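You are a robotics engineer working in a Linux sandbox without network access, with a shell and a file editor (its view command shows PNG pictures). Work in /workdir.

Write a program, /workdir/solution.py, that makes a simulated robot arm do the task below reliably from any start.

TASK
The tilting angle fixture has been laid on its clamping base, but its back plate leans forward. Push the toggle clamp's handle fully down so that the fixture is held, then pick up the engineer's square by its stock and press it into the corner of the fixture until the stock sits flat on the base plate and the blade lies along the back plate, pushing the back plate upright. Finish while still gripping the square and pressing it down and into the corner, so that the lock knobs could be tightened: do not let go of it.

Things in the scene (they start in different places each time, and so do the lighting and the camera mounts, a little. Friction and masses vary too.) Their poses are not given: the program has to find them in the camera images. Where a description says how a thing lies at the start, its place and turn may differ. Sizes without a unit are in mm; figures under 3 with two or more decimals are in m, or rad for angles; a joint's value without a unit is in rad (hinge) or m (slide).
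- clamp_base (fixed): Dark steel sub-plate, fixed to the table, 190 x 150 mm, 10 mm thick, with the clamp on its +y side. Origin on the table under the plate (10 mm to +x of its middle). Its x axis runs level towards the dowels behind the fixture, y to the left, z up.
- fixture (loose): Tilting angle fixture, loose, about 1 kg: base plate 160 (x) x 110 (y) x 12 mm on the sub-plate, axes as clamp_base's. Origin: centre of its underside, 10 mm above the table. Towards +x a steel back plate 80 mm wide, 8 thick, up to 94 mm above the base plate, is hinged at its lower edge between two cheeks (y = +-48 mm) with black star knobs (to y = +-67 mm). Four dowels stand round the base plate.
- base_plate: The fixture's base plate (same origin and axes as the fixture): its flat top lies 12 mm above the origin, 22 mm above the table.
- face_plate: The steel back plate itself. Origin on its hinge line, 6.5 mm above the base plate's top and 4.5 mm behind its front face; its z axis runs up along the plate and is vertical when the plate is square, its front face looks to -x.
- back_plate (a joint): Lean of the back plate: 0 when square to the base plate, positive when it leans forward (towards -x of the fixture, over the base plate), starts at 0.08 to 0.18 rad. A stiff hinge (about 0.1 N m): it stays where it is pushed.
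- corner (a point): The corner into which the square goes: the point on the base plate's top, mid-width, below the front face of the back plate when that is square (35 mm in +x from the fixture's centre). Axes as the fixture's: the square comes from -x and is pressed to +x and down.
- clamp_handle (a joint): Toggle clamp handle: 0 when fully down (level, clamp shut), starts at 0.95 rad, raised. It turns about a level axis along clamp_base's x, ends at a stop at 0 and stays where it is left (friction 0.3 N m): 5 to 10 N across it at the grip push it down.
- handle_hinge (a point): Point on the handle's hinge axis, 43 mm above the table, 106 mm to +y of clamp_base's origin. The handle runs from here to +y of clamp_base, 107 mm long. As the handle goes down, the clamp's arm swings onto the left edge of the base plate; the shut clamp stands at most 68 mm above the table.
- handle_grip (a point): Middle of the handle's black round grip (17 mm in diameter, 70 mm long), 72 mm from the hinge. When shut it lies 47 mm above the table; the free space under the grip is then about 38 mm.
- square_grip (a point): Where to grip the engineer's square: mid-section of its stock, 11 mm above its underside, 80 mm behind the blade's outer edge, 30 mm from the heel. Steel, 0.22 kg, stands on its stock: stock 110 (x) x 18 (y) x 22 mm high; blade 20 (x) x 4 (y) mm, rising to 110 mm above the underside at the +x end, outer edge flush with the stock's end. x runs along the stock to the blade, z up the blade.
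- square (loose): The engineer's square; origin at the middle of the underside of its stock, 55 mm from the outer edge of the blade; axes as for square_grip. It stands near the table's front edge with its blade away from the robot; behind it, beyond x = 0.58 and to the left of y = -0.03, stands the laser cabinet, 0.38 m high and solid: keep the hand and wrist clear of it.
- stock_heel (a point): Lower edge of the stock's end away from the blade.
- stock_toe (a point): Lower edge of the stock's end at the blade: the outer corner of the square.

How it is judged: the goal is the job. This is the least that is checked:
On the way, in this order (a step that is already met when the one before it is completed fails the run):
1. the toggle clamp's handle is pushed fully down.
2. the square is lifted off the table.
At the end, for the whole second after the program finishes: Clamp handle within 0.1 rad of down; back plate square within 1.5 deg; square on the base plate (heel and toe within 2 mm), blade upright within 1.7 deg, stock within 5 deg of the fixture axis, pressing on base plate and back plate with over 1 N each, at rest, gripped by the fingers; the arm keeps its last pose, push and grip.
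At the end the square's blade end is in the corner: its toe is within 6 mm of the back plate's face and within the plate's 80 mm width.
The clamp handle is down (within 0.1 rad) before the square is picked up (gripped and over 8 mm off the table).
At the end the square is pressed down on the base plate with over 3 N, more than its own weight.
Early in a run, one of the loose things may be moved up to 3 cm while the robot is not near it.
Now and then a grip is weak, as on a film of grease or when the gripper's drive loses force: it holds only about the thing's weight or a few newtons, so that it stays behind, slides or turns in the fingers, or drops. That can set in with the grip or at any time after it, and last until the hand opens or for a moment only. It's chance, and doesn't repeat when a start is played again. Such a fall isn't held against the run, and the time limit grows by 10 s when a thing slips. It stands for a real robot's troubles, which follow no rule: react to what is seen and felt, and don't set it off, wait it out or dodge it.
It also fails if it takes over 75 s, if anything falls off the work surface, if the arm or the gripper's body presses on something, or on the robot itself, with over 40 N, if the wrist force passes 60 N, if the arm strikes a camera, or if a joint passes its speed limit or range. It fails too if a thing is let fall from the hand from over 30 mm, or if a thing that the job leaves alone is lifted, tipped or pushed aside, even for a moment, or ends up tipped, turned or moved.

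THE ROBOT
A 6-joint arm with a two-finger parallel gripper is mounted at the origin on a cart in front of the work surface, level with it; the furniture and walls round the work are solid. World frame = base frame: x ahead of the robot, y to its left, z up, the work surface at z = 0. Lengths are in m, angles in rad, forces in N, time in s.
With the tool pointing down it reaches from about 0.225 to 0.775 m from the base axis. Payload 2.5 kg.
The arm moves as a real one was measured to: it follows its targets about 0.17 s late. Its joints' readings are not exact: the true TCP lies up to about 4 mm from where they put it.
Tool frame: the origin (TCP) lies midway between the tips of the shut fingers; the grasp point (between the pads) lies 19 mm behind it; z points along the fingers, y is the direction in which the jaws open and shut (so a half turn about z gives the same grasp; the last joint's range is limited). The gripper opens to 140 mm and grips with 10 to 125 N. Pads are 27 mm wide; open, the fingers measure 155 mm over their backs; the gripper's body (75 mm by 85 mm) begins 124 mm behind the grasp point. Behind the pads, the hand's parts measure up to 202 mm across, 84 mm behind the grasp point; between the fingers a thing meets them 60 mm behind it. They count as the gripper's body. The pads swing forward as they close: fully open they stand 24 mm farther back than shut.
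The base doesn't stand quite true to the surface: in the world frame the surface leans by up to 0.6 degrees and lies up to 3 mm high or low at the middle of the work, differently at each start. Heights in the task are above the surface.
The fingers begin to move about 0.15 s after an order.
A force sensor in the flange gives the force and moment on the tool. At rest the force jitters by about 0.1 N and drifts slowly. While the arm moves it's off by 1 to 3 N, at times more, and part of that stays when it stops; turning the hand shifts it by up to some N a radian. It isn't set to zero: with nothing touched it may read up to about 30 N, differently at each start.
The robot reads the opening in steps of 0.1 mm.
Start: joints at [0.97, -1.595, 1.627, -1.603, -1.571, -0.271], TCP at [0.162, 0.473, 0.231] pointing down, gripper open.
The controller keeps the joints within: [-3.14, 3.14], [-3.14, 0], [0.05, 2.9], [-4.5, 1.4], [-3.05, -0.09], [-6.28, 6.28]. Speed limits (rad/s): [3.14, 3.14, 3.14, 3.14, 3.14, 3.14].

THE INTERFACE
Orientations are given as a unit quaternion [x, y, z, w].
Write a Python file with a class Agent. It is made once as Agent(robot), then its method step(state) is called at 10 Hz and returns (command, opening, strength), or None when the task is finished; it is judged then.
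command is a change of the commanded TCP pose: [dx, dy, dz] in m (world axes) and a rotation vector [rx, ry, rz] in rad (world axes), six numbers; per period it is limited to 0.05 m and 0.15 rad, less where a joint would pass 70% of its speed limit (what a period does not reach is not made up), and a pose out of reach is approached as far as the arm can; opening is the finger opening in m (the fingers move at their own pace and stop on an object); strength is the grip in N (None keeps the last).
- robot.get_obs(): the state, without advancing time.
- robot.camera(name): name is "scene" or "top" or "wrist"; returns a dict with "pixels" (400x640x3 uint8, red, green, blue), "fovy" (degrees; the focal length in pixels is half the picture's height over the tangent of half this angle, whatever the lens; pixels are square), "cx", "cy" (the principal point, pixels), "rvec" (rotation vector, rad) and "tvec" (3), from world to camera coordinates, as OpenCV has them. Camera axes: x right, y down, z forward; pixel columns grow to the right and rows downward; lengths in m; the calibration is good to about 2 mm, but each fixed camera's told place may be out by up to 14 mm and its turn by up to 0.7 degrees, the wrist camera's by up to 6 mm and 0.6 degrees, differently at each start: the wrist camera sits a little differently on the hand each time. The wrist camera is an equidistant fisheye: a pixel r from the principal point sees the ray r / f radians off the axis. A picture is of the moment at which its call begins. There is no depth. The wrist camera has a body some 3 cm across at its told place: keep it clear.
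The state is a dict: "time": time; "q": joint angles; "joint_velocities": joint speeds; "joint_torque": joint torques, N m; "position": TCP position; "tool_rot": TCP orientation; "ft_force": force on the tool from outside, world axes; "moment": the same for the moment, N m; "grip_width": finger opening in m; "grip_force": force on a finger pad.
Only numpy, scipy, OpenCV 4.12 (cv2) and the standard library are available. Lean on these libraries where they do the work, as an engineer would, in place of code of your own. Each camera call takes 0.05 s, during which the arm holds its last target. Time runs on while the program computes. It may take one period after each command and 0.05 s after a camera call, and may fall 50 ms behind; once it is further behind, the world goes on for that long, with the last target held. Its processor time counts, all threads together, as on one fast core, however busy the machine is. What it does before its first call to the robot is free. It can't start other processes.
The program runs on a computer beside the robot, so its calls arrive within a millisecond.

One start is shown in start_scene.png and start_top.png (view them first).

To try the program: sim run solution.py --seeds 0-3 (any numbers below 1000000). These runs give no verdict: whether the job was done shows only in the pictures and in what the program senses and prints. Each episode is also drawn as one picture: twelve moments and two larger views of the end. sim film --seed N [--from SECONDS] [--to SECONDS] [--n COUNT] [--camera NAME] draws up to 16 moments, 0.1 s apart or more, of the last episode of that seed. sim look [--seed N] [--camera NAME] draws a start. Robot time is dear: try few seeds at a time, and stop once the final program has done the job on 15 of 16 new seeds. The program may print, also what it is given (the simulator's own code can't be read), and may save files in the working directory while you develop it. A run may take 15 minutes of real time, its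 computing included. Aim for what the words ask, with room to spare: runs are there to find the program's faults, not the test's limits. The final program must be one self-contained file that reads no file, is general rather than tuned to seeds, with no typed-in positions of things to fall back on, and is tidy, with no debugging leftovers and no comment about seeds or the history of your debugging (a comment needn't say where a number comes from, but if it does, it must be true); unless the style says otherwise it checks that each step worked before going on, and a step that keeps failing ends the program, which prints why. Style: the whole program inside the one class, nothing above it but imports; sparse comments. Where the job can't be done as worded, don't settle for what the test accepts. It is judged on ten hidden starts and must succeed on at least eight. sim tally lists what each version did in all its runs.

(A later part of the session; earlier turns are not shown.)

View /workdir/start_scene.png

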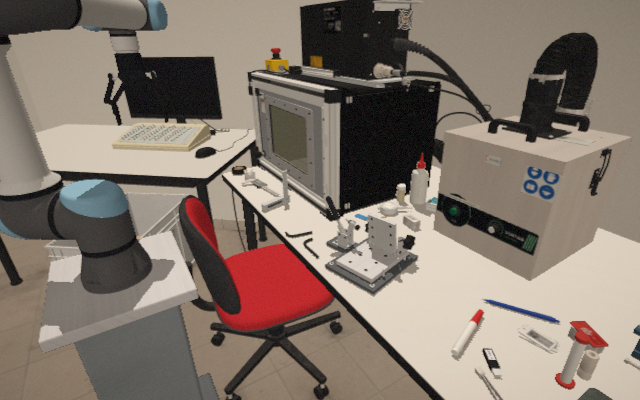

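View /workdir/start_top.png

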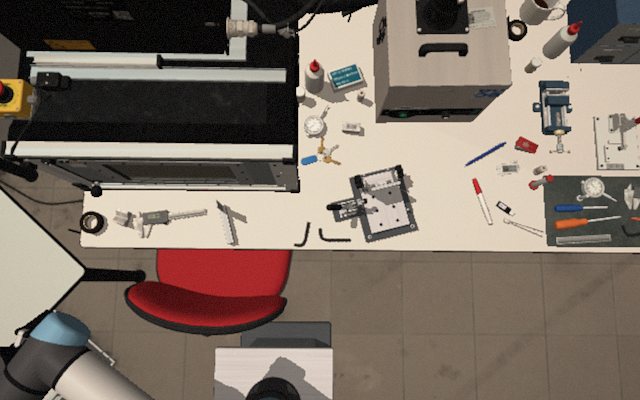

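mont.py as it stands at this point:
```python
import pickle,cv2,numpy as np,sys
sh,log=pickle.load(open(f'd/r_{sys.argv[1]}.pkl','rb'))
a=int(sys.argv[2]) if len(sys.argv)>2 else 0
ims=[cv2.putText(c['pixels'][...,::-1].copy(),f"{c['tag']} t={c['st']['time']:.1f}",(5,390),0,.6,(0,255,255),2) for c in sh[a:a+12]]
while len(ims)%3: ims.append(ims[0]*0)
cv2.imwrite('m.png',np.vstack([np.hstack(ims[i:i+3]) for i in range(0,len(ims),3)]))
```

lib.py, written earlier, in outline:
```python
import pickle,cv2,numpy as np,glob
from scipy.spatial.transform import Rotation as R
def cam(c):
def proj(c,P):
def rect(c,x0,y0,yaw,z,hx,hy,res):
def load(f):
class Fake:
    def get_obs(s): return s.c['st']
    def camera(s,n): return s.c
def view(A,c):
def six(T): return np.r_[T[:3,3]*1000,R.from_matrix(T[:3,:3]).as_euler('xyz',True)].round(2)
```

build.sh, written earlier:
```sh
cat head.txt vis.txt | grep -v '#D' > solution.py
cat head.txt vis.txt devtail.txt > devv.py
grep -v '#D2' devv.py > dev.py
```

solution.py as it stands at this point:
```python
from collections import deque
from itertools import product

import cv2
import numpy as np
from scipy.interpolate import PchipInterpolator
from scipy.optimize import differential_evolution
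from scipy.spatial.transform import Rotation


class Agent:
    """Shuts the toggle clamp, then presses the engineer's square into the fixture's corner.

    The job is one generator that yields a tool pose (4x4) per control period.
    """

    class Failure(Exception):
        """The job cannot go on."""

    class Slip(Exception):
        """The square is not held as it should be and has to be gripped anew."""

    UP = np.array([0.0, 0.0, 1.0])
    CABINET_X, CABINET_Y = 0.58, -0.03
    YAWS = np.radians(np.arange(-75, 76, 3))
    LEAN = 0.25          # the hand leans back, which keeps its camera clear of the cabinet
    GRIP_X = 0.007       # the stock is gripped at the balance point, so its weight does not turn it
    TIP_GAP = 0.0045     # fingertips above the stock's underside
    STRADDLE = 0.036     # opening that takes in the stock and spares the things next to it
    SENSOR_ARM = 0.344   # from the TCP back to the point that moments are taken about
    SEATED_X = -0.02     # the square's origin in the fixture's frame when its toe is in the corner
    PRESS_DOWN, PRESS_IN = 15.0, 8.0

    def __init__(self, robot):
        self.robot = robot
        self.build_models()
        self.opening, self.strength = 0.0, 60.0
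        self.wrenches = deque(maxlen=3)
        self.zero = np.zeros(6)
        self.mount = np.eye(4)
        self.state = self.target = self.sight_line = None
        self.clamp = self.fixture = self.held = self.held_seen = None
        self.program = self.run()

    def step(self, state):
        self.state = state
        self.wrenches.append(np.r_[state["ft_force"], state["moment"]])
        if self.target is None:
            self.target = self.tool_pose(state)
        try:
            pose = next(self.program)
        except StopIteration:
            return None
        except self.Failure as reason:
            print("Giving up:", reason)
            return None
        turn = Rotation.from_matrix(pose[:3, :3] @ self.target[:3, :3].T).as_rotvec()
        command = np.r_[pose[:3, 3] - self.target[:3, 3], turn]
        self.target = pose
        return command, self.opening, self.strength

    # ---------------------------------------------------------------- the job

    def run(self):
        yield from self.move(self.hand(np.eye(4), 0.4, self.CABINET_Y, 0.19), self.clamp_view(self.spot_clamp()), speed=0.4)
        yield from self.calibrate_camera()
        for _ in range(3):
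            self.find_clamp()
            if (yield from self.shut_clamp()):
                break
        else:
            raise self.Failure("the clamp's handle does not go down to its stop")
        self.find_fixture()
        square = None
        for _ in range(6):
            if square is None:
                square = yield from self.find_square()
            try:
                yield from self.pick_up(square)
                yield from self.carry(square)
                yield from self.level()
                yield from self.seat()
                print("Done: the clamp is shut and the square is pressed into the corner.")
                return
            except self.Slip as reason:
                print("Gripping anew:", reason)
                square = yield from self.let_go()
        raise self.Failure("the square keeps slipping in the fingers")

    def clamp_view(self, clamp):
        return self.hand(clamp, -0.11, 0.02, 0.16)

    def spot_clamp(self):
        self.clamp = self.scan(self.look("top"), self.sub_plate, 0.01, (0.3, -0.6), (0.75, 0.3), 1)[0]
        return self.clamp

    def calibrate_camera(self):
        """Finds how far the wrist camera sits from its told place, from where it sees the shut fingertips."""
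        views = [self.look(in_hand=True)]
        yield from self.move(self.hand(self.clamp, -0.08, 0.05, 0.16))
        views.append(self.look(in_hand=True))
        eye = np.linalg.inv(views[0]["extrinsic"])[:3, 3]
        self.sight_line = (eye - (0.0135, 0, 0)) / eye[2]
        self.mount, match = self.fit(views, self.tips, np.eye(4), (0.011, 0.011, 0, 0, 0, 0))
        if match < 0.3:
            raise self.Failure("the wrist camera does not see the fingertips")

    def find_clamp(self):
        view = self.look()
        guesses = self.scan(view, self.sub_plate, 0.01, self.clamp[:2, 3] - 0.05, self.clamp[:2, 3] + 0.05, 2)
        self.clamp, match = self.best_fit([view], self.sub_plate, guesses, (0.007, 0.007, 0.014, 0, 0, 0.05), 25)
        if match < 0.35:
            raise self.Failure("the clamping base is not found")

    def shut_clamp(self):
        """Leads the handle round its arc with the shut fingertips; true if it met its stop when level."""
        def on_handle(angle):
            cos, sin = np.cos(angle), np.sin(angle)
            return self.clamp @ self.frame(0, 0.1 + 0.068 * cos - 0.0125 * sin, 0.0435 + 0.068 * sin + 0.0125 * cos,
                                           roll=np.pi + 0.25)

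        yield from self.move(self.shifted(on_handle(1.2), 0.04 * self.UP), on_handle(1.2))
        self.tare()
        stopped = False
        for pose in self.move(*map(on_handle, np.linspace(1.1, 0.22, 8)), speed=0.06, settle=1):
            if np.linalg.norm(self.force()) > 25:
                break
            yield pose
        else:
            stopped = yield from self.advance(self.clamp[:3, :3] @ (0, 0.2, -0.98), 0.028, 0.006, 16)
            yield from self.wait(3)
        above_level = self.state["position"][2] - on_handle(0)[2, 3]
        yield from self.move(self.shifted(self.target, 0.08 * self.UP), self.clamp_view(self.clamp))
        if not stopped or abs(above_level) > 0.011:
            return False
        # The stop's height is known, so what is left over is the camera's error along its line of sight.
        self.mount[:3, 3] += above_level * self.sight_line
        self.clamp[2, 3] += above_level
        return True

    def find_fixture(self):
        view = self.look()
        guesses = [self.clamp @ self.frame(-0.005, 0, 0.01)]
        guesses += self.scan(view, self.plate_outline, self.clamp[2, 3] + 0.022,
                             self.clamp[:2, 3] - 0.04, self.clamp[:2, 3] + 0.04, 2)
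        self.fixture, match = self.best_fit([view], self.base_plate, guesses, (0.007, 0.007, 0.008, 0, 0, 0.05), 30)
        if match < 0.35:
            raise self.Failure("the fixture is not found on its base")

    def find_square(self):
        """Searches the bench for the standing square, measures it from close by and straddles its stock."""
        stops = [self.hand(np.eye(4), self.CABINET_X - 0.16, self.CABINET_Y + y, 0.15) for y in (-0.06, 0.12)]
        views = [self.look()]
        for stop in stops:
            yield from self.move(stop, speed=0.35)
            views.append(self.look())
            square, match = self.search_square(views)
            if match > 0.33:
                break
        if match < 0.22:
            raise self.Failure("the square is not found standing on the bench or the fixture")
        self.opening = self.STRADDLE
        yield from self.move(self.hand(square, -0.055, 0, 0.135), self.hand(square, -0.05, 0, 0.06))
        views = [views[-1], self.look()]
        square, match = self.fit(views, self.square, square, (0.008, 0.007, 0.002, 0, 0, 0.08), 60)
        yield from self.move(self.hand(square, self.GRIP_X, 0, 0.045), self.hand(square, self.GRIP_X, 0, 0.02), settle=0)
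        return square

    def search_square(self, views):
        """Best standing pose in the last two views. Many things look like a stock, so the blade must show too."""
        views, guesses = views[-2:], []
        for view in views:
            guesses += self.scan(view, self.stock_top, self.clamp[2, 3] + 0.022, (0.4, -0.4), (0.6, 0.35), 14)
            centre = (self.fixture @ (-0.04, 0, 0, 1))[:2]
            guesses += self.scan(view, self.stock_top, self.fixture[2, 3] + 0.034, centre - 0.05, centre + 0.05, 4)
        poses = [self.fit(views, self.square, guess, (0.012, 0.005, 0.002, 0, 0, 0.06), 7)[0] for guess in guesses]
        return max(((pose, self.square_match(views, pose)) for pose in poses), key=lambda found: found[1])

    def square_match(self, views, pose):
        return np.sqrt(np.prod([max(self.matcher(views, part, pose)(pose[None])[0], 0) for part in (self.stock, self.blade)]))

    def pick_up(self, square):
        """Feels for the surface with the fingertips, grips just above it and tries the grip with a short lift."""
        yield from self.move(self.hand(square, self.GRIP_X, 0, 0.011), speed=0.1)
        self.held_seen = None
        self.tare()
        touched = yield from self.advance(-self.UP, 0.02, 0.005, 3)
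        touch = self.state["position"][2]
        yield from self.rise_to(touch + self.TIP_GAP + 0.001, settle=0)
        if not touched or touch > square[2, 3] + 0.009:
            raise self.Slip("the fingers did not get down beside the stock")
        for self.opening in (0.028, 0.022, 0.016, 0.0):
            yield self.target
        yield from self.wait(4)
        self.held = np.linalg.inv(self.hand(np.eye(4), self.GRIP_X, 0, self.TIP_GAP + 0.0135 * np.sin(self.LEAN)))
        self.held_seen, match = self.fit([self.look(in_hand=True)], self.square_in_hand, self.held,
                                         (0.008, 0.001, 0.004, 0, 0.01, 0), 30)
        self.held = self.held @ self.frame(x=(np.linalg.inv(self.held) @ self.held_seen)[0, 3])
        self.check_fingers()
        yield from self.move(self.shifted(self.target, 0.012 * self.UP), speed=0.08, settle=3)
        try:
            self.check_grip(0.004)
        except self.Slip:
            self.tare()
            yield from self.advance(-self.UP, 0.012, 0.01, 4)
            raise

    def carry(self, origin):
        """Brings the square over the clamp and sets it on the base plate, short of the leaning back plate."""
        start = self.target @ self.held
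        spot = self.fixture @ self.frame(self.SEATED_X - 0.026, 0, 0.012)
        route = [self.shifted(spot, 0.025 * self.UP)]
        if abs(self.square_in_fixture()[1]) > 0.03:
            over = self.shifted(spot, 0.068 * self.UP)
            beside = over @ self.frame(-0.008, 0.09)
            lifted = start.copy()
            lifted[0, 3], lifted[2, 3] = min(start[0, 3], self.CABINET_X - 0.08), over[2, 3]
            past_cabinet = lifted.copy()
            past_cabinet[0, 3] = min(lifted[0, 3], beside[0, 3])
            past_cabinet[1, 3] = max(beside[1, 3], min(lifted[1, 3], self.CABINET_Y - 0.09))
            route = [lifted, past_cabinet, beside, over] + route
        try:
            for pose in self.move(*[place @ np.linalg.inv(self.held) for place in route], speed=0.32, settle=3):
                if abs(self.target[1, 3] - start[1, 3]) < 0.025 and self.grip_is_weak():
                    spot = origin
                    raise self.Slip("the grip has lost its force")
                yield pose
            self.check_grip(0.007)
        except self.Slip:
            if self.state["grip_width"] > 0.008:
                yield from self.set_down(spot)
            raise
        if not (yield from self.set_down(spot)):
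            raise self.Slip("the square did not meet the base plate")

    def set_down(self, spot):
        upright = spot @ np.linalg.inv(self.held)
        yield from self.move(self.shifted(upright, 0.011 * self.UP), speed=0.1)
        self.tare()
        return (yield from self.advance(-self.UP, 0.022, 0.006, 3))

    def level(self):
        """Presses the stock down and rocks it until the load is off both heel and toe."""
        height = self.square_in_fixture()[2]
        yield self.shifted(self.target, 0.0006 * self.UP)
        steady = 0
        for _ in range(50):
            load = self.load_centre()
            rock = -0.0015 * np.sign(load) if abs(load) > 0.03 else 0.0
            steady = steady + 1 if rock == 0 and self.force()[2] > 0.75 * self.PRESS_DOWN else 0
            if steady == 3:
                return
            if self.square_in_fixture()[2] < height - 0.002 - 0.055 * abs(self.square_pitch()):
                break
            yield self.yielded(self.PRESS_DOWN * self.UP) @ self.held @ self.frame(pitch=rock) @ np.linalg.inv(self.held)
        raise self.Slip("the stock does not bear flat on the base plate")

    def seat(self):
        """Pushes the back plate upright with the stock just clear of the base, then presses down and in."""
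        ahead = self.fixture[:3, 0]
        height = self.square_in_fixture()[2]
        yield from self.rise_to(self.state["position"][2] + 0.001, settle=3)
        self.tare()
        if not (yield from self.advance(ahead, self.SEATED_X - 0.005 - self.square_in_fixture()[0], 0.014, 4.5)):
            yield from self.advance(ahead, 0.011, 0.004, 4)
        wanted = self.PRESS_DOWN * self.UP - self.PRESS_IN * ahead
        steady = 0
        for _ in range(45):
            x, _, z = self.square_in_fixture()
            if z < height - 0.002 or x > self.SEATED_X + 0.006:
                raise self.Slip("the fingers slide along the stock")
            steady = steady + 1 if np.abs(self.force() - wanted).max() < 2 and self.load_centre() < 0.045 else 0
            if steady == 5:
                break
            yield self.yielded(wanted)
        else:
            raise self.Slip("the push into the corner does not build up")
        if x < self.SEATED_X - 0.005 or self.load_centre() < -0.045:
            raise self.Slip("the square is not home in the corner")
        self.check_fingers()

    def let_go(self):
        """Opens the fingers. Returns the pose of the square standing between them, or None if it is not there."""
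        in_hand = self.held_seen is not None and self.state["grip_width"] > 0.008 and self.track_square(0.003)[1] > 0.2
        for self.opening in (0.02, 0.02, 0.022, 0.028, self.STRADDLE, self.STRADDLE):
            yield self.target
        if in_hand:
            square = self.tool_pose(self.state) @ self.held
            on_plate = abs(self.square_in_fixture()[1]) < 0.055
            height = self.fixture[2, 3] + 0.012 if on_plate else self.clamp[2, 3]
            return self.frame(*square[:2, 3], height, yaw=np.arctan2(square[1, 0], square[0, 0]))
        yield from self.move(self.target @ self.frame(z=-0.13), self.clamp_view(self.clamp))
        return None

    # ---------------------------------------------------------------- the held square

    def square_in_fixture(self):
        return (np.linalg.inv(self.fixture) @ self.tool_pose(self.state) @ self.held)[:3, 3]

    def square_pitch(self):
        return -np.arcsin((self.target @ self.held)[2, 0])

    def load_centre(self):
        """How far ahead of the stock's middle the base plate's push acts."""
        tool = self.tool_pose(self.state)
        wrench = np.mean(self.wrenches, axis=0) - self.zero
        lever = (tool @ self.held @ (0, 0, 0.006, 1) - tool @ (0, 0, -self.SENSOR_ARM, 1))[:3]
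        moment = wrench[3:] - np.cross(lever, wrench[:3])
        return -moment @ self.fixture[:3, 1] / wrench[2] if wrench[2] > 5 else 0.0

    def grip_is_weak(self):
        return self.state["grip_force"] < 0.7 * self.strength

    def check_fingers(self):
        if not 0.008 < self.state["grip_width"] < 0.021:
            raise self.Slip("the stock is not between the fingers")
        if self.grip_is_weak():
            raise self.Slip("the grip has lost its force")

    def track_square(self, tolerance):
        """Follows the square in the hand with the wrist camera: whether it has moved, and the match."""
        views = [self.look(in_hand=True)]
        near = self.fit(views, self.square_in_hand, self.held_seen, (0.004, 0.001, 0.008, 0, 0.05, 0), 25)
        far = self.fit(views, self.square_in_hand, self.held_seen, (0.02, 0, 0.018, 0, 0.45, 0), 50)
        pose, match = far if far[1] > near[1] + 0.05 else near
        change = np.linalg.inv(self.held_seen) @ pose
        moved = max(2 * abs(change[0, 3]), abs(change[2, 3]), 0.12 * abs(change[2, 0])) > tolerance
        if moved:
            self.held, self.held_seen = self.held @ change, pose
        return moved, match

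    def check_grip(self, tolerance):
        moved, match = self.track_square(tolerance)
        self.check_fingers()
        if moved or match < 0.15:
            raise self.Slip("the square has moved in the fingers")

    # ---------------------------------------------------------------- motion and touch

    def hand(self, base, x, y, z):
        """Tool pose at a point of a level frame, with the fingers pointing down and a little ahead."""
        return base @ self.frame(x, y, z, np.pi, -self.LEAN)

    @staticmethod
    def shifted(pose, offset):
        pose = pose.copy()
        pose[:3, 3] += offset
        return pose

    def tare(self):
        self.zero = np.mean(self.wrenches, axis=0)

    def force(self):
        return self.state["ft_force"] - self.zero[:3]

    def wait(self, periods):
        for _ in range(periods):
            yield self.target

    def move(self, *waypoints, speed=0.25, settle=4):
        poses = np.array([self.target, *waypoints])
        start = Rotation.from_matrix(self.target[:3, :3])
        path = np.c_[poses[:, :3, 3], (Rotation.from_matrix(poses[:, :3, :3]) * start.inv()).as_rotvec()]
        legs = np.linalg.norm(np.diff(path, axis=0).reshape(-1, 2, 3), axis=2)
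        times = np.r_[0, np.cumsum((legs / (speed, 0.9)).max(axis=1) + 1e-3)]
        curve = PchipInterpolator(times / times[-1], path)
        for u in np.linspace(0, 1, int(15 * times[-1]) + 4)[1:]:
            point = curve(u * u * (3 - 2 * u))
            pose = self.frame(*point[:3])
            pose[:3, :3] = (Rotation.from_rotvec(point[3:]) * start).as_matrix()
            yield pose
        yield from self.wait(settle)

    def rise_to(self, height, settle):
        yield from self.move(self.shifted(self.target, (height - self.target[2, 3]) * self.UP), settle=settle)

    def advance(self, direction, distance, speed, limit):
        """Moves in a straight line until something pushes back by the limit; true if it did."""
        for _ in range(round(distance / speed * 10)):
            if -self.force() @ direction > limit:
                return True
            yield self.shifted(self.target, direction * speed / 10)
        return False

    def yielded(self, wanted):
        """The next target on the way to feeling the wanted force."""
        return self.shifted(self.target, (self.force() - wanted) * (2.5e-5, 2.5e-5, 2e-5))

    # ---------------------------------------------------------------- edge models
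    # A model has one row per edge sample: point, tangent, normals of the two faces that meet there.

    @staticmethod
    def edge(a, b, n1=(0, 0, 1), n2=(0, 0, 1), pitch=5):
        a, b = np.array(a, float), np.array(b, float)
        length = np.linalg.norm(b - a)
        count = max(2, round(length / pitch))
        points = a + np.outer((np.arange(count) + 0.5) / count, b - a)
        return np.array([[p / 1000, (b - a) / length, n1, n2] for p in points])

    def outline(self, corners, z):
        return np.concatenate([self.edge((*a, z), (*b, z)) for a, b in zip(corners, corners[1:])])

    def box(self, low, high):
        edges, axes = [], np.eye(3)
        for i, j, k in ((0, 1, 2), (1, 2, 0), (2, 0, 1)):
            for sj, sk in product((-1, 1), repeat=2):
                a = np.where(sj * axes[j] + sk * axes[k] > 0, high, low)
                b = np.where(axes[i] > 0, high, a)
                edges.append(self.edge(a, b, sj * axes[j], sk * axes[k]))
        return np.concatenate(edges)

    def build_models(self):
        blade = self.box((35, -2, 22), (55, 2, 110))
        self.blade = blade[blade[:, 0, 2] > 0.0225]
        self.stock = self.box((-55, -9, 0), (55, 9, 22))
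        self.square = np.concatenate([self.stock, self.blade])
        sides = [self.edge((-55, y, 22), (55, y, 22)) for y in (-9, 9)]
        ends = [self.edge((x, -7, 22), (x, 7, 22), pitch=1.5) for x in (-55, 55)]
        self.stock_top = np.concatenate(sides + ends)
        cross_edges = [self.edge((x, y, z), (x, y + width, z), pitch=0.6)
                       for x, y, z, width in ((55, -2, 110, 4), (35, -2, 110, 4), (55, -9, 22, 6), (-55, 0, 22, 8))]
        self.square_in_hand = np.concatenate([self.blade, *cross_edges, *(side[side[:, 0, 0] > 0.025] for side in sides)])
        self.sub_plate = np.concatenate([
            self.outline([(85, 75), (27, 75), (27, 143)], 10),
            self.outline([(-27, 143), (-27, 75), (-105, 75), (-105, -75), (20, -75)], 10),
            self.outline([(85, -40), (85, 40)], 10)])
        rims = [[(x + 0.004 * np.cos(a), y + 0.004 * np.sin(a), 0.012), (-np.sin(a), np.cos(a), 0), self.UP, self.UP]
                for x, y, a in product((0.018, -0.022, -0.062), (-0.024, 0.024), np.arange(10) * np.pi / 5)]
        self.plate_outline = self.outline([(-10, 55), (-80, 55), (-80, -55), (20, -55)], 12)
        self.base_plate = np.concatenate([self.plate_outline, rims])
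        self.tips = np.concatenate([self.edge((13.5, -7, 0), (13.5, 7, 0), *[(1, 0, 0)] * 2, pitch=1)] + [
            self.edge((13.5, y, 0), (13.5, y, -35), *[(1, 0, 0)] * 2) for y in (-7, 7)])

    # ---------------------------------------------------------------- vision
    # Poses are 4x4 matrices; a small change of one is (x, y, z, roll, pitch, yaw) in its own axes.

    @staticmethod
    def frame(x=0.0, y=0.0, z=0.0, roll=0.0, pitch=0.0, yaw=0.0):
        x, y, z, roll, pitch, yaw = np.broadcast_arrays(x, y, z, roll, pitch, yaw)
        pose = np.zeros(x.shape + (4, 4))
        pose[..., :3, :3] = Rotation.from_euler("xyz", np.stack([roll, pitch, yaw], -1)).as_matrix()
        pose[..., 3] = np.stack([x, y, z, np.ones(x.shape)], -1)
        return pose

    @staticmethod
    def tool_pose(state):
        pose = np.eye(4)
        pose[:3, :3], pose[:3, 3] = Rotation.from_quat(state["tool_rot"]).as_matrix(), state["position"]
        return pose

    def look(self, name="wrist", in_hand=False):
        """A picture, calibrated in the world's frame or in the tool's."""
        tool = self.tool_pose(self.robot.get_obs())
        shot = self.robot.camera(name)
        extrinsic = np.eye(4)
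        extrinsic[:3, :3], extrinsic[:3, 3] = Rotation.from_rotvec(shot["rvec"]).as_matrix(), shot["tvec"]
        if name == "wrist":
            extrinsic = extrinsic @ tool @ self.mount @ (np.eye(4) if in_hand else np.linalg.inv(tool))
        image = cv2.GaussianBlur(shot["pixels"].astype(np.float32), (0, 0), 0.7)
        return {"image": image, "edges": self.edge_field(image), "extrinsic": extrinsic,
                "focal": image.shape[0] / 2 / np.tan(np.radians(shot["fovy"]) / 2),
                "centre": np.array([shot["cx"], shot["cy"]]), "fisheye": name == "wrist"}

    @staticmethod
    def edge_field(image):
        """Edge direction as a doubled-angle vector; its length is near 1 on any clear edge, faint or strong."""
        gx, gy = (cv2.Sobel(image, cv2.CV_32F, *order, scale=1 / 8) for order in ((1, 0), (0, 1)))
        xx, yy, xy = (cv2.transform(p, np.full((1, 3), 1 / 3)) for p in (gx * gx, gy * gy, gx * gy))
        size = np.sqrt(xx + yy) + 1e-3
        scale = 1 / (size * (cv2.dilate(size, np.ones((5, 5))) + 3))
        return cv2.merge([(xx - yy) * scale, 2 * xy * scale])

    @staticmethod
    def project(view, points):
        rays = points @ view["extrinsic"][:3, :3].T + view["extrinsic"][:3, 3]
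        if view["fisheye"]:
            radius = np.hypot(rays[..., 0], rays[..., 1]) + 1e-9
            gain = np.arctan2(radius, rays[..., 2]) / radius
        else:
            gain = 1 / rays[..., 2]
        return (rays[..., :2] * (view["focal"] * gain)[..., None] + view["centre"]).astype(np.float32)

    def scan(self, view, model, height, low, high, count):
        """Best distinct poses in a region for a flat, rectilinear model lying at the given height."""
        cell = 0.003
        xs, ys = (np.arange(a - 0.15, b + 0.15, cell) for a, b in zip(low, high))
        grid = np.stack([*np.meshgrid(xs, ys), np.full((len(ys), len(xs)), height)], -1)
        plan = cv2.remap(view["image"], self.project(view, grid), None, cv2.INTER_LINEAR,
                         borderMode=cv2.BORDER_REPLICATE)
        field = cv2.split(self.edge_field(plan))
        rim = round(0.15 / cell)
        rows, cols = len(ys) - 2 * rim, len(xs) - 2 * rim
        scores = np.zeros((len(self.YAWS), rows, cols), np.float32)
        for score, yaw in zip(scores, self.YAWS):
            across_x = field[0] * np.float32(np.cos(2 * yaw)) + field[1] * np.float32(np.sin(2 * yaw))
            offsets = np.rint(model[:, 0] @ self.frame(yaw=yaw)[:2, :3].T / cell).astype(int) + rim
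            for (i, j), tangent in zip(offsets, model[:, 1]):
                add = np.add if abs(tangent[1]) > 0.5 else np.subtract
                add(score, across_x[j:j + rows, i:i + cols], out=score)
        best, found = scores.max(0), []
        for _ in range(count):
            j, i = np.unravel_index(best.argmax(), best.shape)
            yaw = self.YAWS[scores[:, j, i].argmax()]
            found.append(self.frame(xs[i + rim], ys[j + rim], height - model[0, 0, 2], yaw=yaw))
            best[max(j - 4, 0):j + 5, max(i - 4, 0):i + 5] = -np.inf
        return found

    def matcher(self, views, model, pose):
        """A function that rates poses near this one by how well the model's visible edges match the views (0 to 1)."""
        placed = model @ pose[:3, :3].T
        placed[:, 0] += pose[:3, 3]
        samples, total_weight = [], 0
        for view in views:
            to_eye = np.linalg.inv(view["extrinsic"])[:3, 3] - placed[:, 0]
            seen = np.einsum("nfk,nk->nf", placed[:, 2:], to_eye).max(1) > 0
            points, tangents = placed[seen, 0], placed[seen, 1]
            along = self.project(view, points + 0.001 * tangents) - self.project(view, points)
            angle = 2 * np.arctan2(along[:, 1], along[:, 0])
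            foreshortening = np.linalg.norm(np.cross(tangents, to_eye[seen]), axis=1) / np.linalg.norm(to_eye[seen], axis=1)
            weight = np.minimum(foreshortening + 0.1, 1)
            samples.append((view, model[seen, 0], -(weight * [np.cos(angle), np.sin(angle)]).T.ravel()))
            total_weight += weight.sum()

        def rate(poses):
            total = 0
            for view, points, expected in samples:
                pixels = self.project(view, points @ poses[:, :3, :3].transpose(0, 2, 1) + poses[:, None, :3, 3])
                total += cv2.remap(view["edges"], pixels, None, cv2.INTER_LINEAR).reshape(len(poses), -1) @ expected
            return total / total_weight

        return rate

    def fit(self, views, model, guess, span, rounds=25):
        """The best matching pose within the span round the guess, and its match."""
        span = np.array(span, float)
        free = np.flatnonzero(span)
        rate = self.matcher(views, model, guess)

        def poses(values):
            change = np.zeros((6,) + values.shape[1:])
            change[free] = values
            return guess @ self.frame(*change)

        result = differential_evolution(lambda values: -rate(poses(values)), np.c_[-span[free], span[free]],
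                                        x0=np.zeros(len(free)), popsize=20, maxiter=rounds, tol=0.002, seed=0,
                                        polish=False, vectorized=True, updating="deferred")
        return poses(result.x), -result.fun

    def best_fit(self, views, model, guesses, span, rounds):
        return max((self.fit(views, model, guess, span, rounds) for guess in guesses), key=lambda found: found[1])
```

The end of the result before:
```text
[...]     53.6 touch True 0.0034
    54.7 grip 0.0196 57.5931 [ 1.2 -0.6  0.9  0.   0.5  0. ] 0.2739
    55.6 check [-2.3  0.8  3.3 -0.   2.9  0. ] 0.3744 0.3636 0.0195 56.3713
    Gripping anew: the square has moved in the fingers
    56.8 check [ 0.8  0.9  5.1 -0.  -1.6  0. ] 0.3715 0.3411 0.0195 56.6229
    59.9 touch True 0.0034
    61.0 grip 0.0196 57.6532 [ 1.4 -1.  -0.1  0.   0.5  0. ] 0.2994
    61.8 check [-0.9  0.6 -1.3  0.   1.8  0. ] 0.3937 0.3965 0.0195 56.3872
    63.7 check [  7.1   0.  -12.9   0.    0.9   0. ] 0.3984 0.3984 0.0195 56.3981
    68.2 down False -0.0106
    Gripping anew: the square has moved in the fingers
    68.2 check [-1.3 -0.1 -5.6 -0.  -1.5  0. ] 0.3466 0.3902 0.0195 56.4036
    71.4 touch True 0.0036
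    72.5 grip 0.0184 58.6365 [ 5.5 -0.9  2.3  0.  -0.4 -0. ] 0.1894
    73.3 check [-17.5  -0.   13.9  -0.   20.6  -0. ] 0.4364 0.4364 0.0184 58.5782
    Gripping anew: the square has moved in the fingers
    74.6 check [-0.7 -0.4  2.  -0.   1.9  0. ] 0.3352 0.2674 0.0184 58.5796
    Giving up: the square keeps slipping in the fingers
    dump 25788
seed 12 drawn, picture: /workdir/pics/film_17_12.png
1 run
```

```bash
cd /workdir; python3 mont.py 25788 8; cp m.png m2.png; python3 mont.py 46757 4
```

View /workdir/m2.png

View /workdir/m.png

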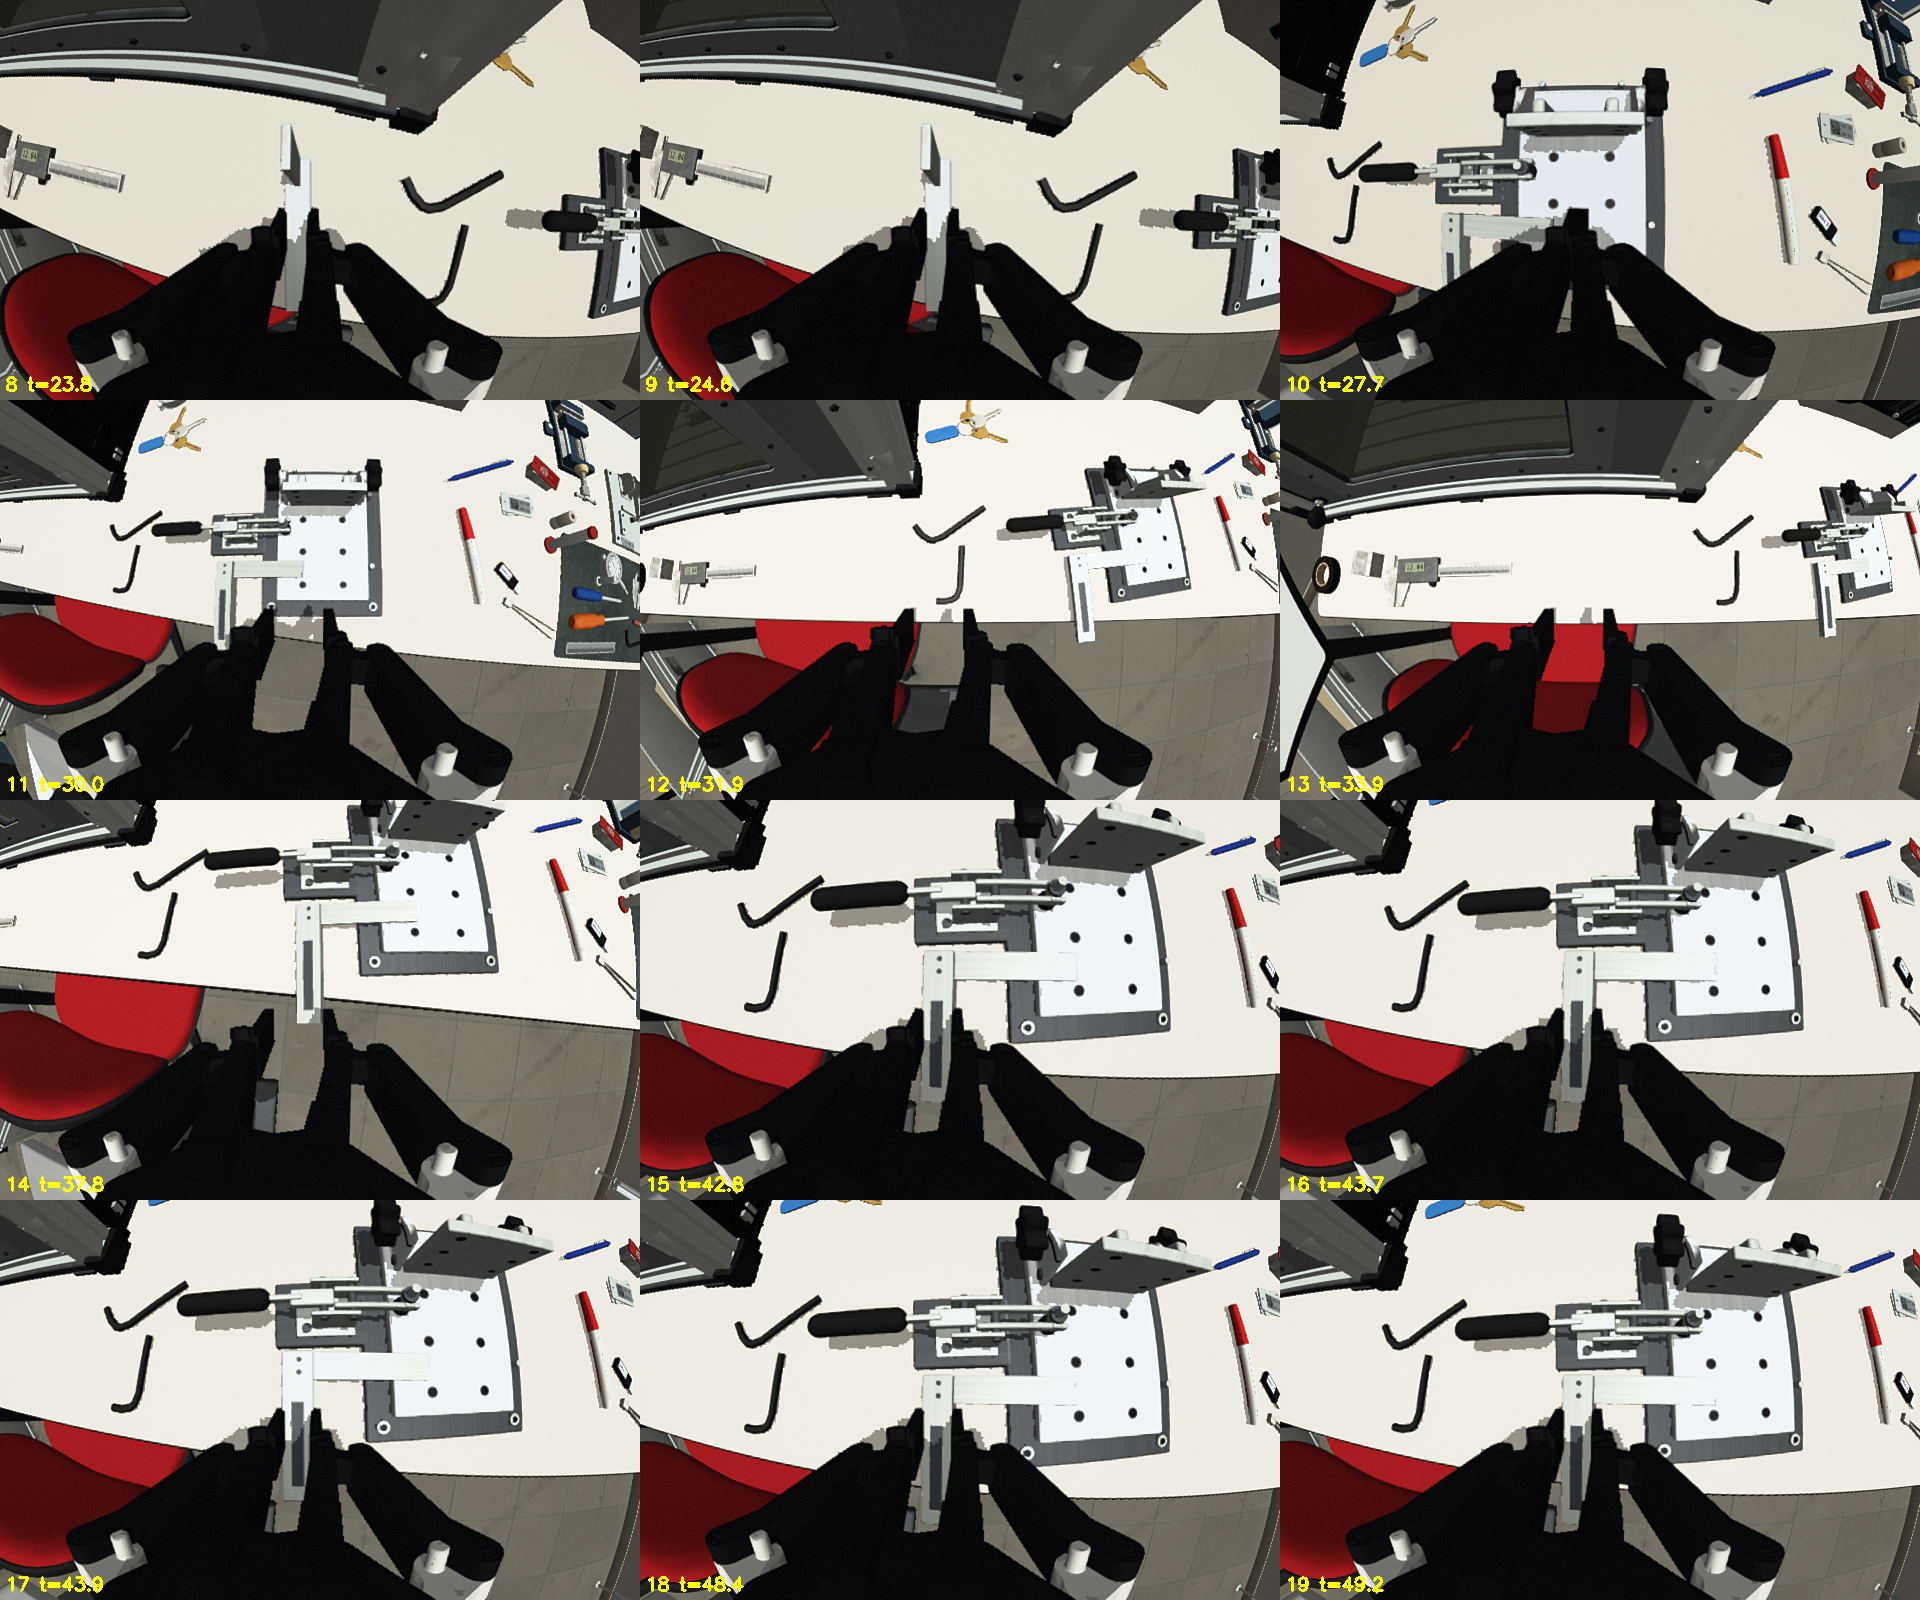

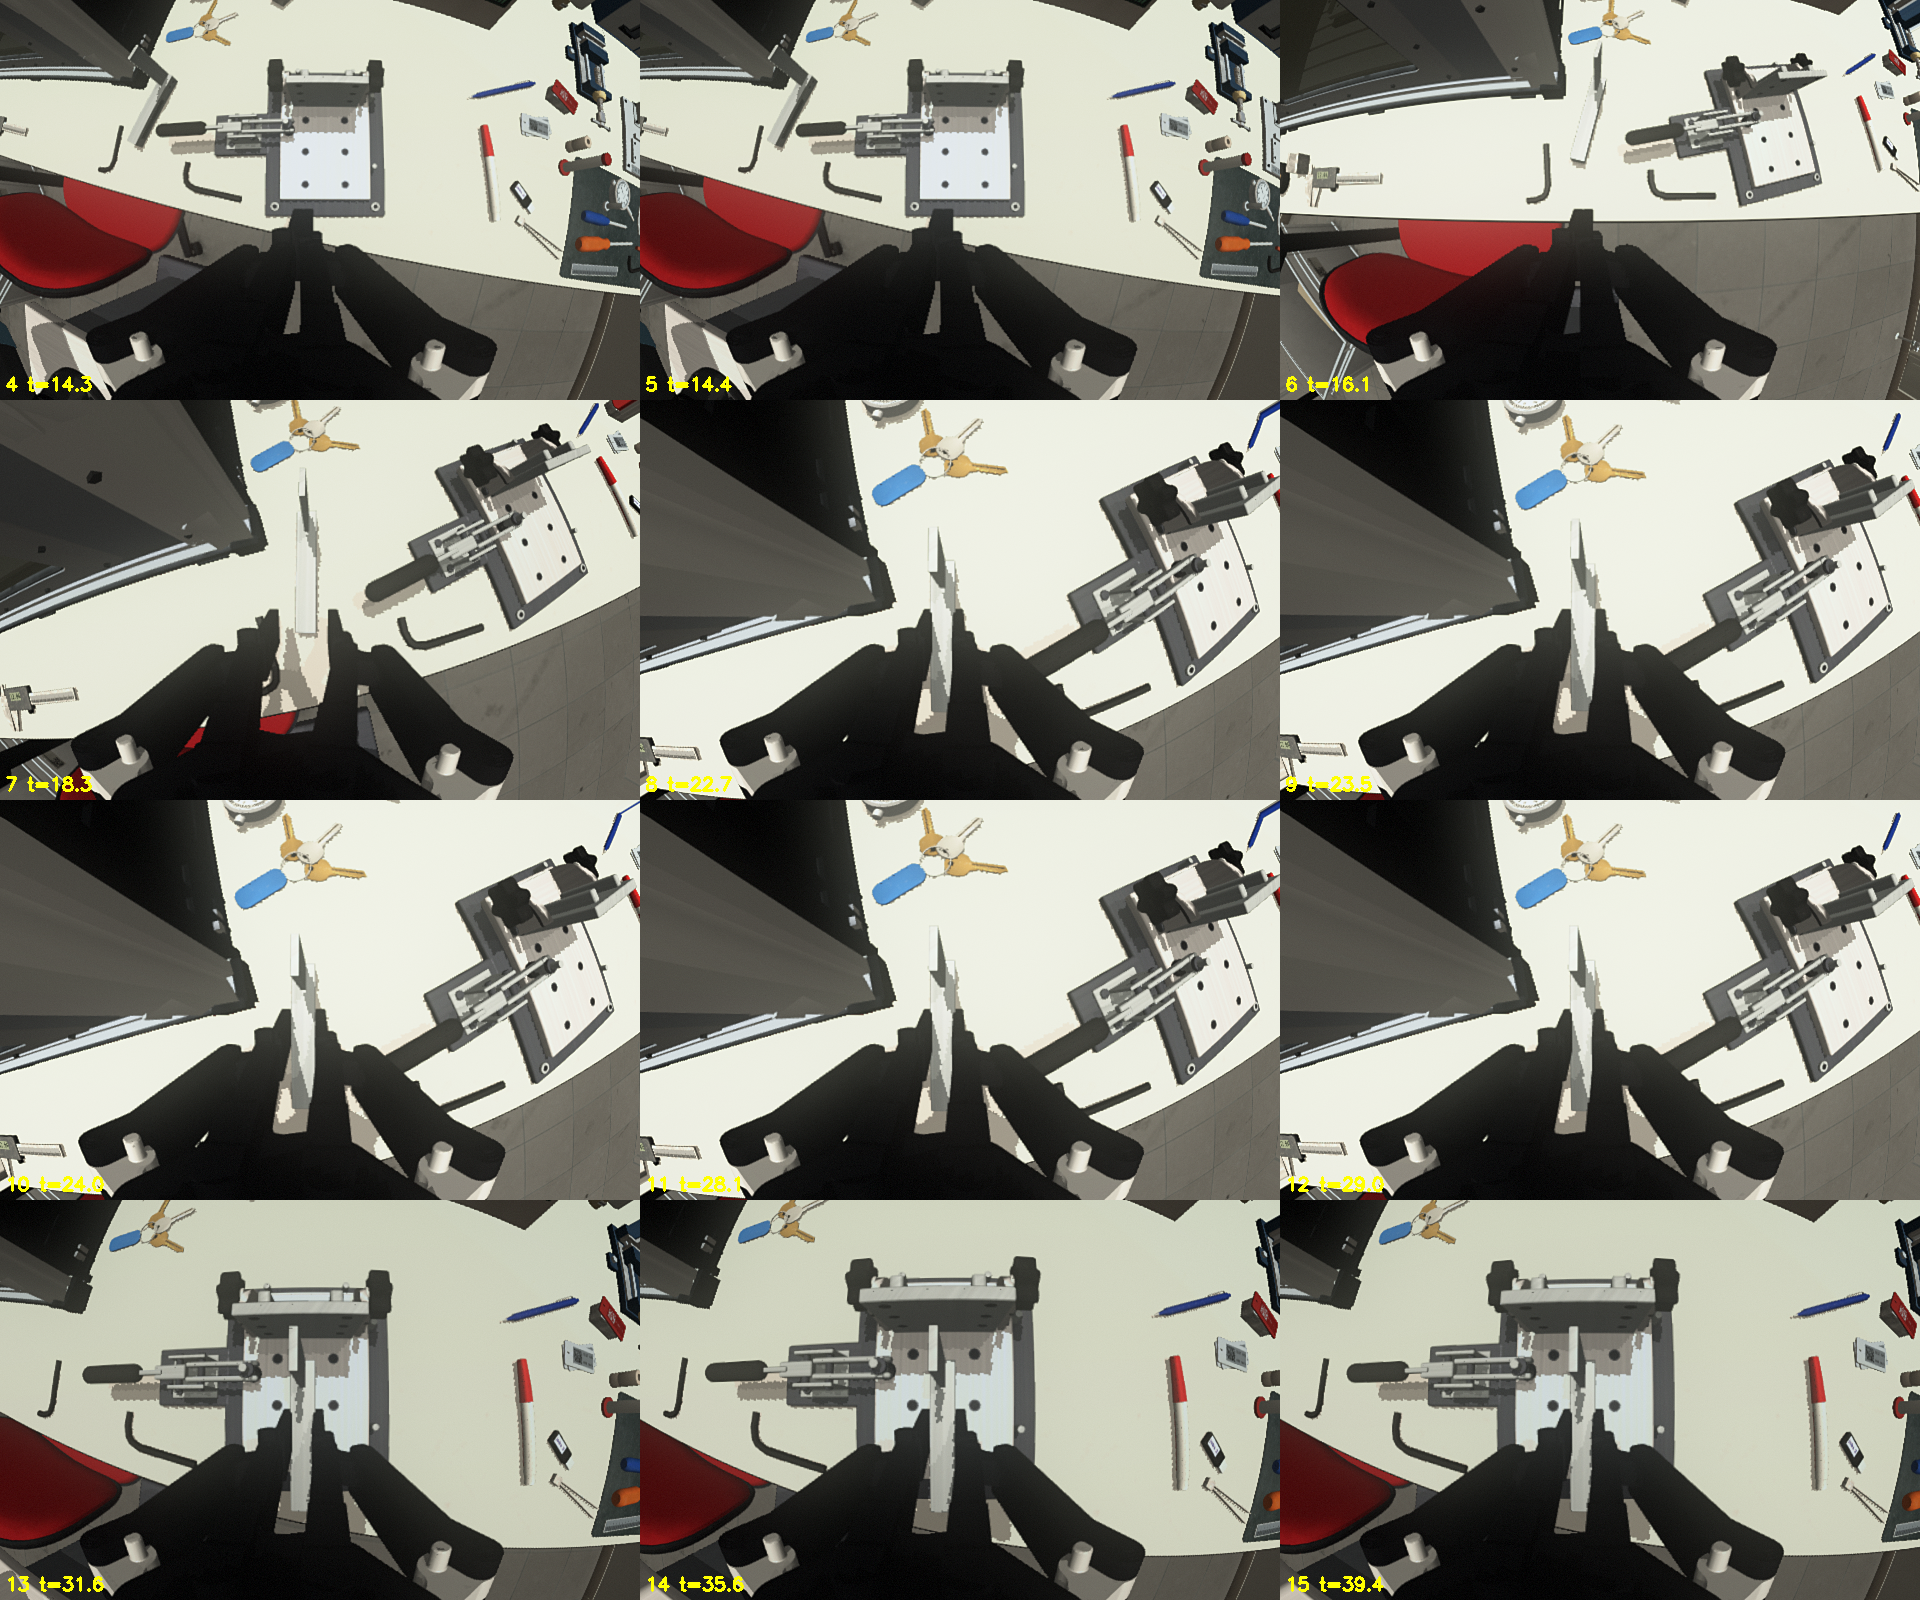

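```bash
cd /workdir; python3 - <<'E'
s=open('head.txt').read()
def rep(a,b):
    global s
    assert s.count(a)==1,(s.count(a),a); s=s.replace(a,b)
rep("if match < 0.22:","if match < 0.27:")
rep("(0.4, -0.4), (0.6, 0.35), 14","(0.4, -0.4), (0.63, 0.35), 14")
rep(" and self.load_centre() < 0.045 else 0"," else 0")
rep('''        self.held = np.linalg.inv(self.hand(np.eye(4)''','''        if not 0.008 < self.state["grip_width"] < 0.019:
            raise self.Slip("the fingers have not closed on the stock's sides")
        self.held = np.linalg.inv(self.hand(np.eye(4)''')
rep('''        if not 0.008 < self.state["grip_width"] < 0.021:
            raise self.Slip("the stock is not between the fingers")''','''        if self.fingers_empty():
            raise self.Slip("the square has dropped")''')
rep('''    def grip_is_weak''','''    def fingers_empty(self):
        return self.state["grip_width"] < 0.008

    def grip_is_weak''')
rep('''if not 0.008 < self.state["grip_width"] < 0.019:''','''if self.fingers_empty() or self.state["grip_width"] > 0.019:''')
rep('''if self.state["grip_width"] > 0.008:''','if not self.fingers_empty():')
rep('''self.state["grip_width"] > 0.008 and''','not self.fingers_empty() and')
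rep("            if steady == 5:","            if steady == 3:")
rep('''        self.note('seated\'''','''        yield from self.wait(5)
        self.note('seated\'''')
rep('''        self.check_fingers()

    def let_go''','''        if self.force()[2] < 0.7 * self.PRESS_DOWN or -self.force() @ ahead < 0.6 * self.PRESS_IN:
            raise self.Slip("the push fades while the arm holds still")
        self.check_fingers()

    def let_go''')
rep('''        yield from self.move(self.hand(np.eye(4), 0.4, self.CABINET_Y, 0.19), self.clamp_view(self.spot_clamp()), speed=0.4)
''','''        self.clamp = self.scan(self.look("top"), self.sub_plate, 0.01, (0.3, -0.6), (0.75, 0.3), 1)[0]
        yield from self.move(self.before_cabinet(0, 0.19), self.clamp_view(), speed=0.4)
''')
i=s.index("    def clamp_view"); j=s.index("    def calibrate_camera")
s=s[:i]+'''    def before_cabinet(self, left_of_corner, height):
        return self.hand(np.eye(4), self.CABINET_X - 0.16, self.CABINET_Y + left_of_corner, height)

    def clamp_view(self):
        return self.hand(self.clamp, -0.11, 0.02, 0.16)

'''+s[j:]
s=s.replace("self.clamp_view(self.clamp)","self.clamp_view()")
rep('''        stops = [self.hand(np.eye(4), self.CABINET_X - 0.16, self.CABINET_Y + y, 0.15) for y in (-0.06, 0.12)]
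''','')
rep('''        for stop in stops:
            yield from self.move(stop, speed=0.35)''','''        for left_of_corner in (-0.06, 0.12):
            yield from self.move(self.before_cabinet(left_of_corner, 0.15), speed=0.35)''')
open('head.txt','w').write(s)
E
sh build.sh
for s in $(seq 100 129); do sim look --seed $s --camera top; done > looks.txt
cat > a8.py <<'E'
from lib import *
import solution
A=solution.Agent(None); S,_=load('d/r_46757.pkl'); ims=[]
for l in open('looks.txt'):
    c=dict(S[0],pixels=cv2.imread(l.split()[-1])[...,::-1]); v=view(A,c)
    gs=A.scan(v,A.sub_plate,.01,(.3,-.6),(.75,.3),4)
    print(six(gs[0])[[0,1,5]],[round(float(A.matcher([v],A.sub_plate,g)(g[None])[0]),2) for g in gs])
    im=c['pixels'][...,::-1].copy()
    for u in A.project(v,A.sub_plate[:,0]@gs[0][:3,:3].T+gs[0][:3,3]): im[int(round(u[1])),int(round(u[0]))]=(0,0,255)
    ims.append(cv2.resize(im[135:265,200:470],None,fx=1.4,fy=1.4))
cv2.imwrite('m.png',np.vstack([np.hstack(ims[i:i+5]) for i in range(0,30,5)]))
E
python3 a8.py
```

View /workdir/m.png

```text
[ 552. -312.    9.] [0.63, 0.42, 0.37, 0.35]
[ 561. -309.   12.] [0.7, 0.5, 0.36, 0.39]
[ 576. -339.   15.] [0.65, 0.41, 0.35, 0.37]
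[ 570. -312.   39.] [0.69, 0.4, 0.39, 0.38]
[ 591. -282.    3.] [0.61, 0.42, 0.35, 0.35]
[ 600. -315.   21.] [0.7, 0.43, 0.41, 0.4]
[ 585. -348.   27.] [0.61, 0.48, 0.37, 0.38]
[ 582. -342.   18.] [0.65, 0.45, 0.42, 0.38]
[ 561. -357.   -6.] [0.63, 0.41, 0.37, 0.36]
[ 555. -339.   21.] [0.65, 0.45, 0.37, 0.32]
[ 561. -312.   18.] [0.64, 0.4, 0.37, 0.37]
[ 621. -312.   30.] [0.54, 0.36, 0.4, 0.37]
[ 555. -354.  -15.] [0.7, 0.44, 0.42, 0.37]
[ 585. -318.    0.] [0.69, 0.46, 0.43, 0.41]
[ 594. -264.   30.] [0.7, 0.48, 0.4, 0.39]
[ 597. -288.   30.] [0.72, 0.43, 0.41, 0.4]
[ 534. -237.   -3.] [0.64, 0.43, 0.4, 0.37]
[ 591. -366.   24.] [0.63, 0.44, 0.39, 0.37]
[ 579. -300.    0.] [0.67, 0.45, 0.46, 0.36]
[ 597. -309.   30.] [0.73, 0.48, 0.42, 0.36]
[ 582. -366.   -3.] [0.74, 0.44, 0.41, 0.41]
[ 549. -357.   -6.] [0.67, 0.38, 0.41, 0.41]
[ 594. -309.   15.] [0.65, 0.41, 0.39, 0.37]
[ 567. -285.  -12.] [0.68, 0.42, 0.38, 0.37]
[ 555. -348.    0.] [0.73, 0.43, 0.46, 0.42]
[ 591. -279.   27.] [0.63, 0.43, 0.38, 0.37]
[ 600. -270.   21.] [0.64, 0.42, 0.39, 0.38]
[ 594. -348.   18.] [0.63, 0.41, 0.36, 0.36]
[ 603. -318.   15.] [0.63, 0.45, 0.39, 0.38]
[ 564. -345.   24.] [0.62, 0.43, 0.35, 0.34]
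```

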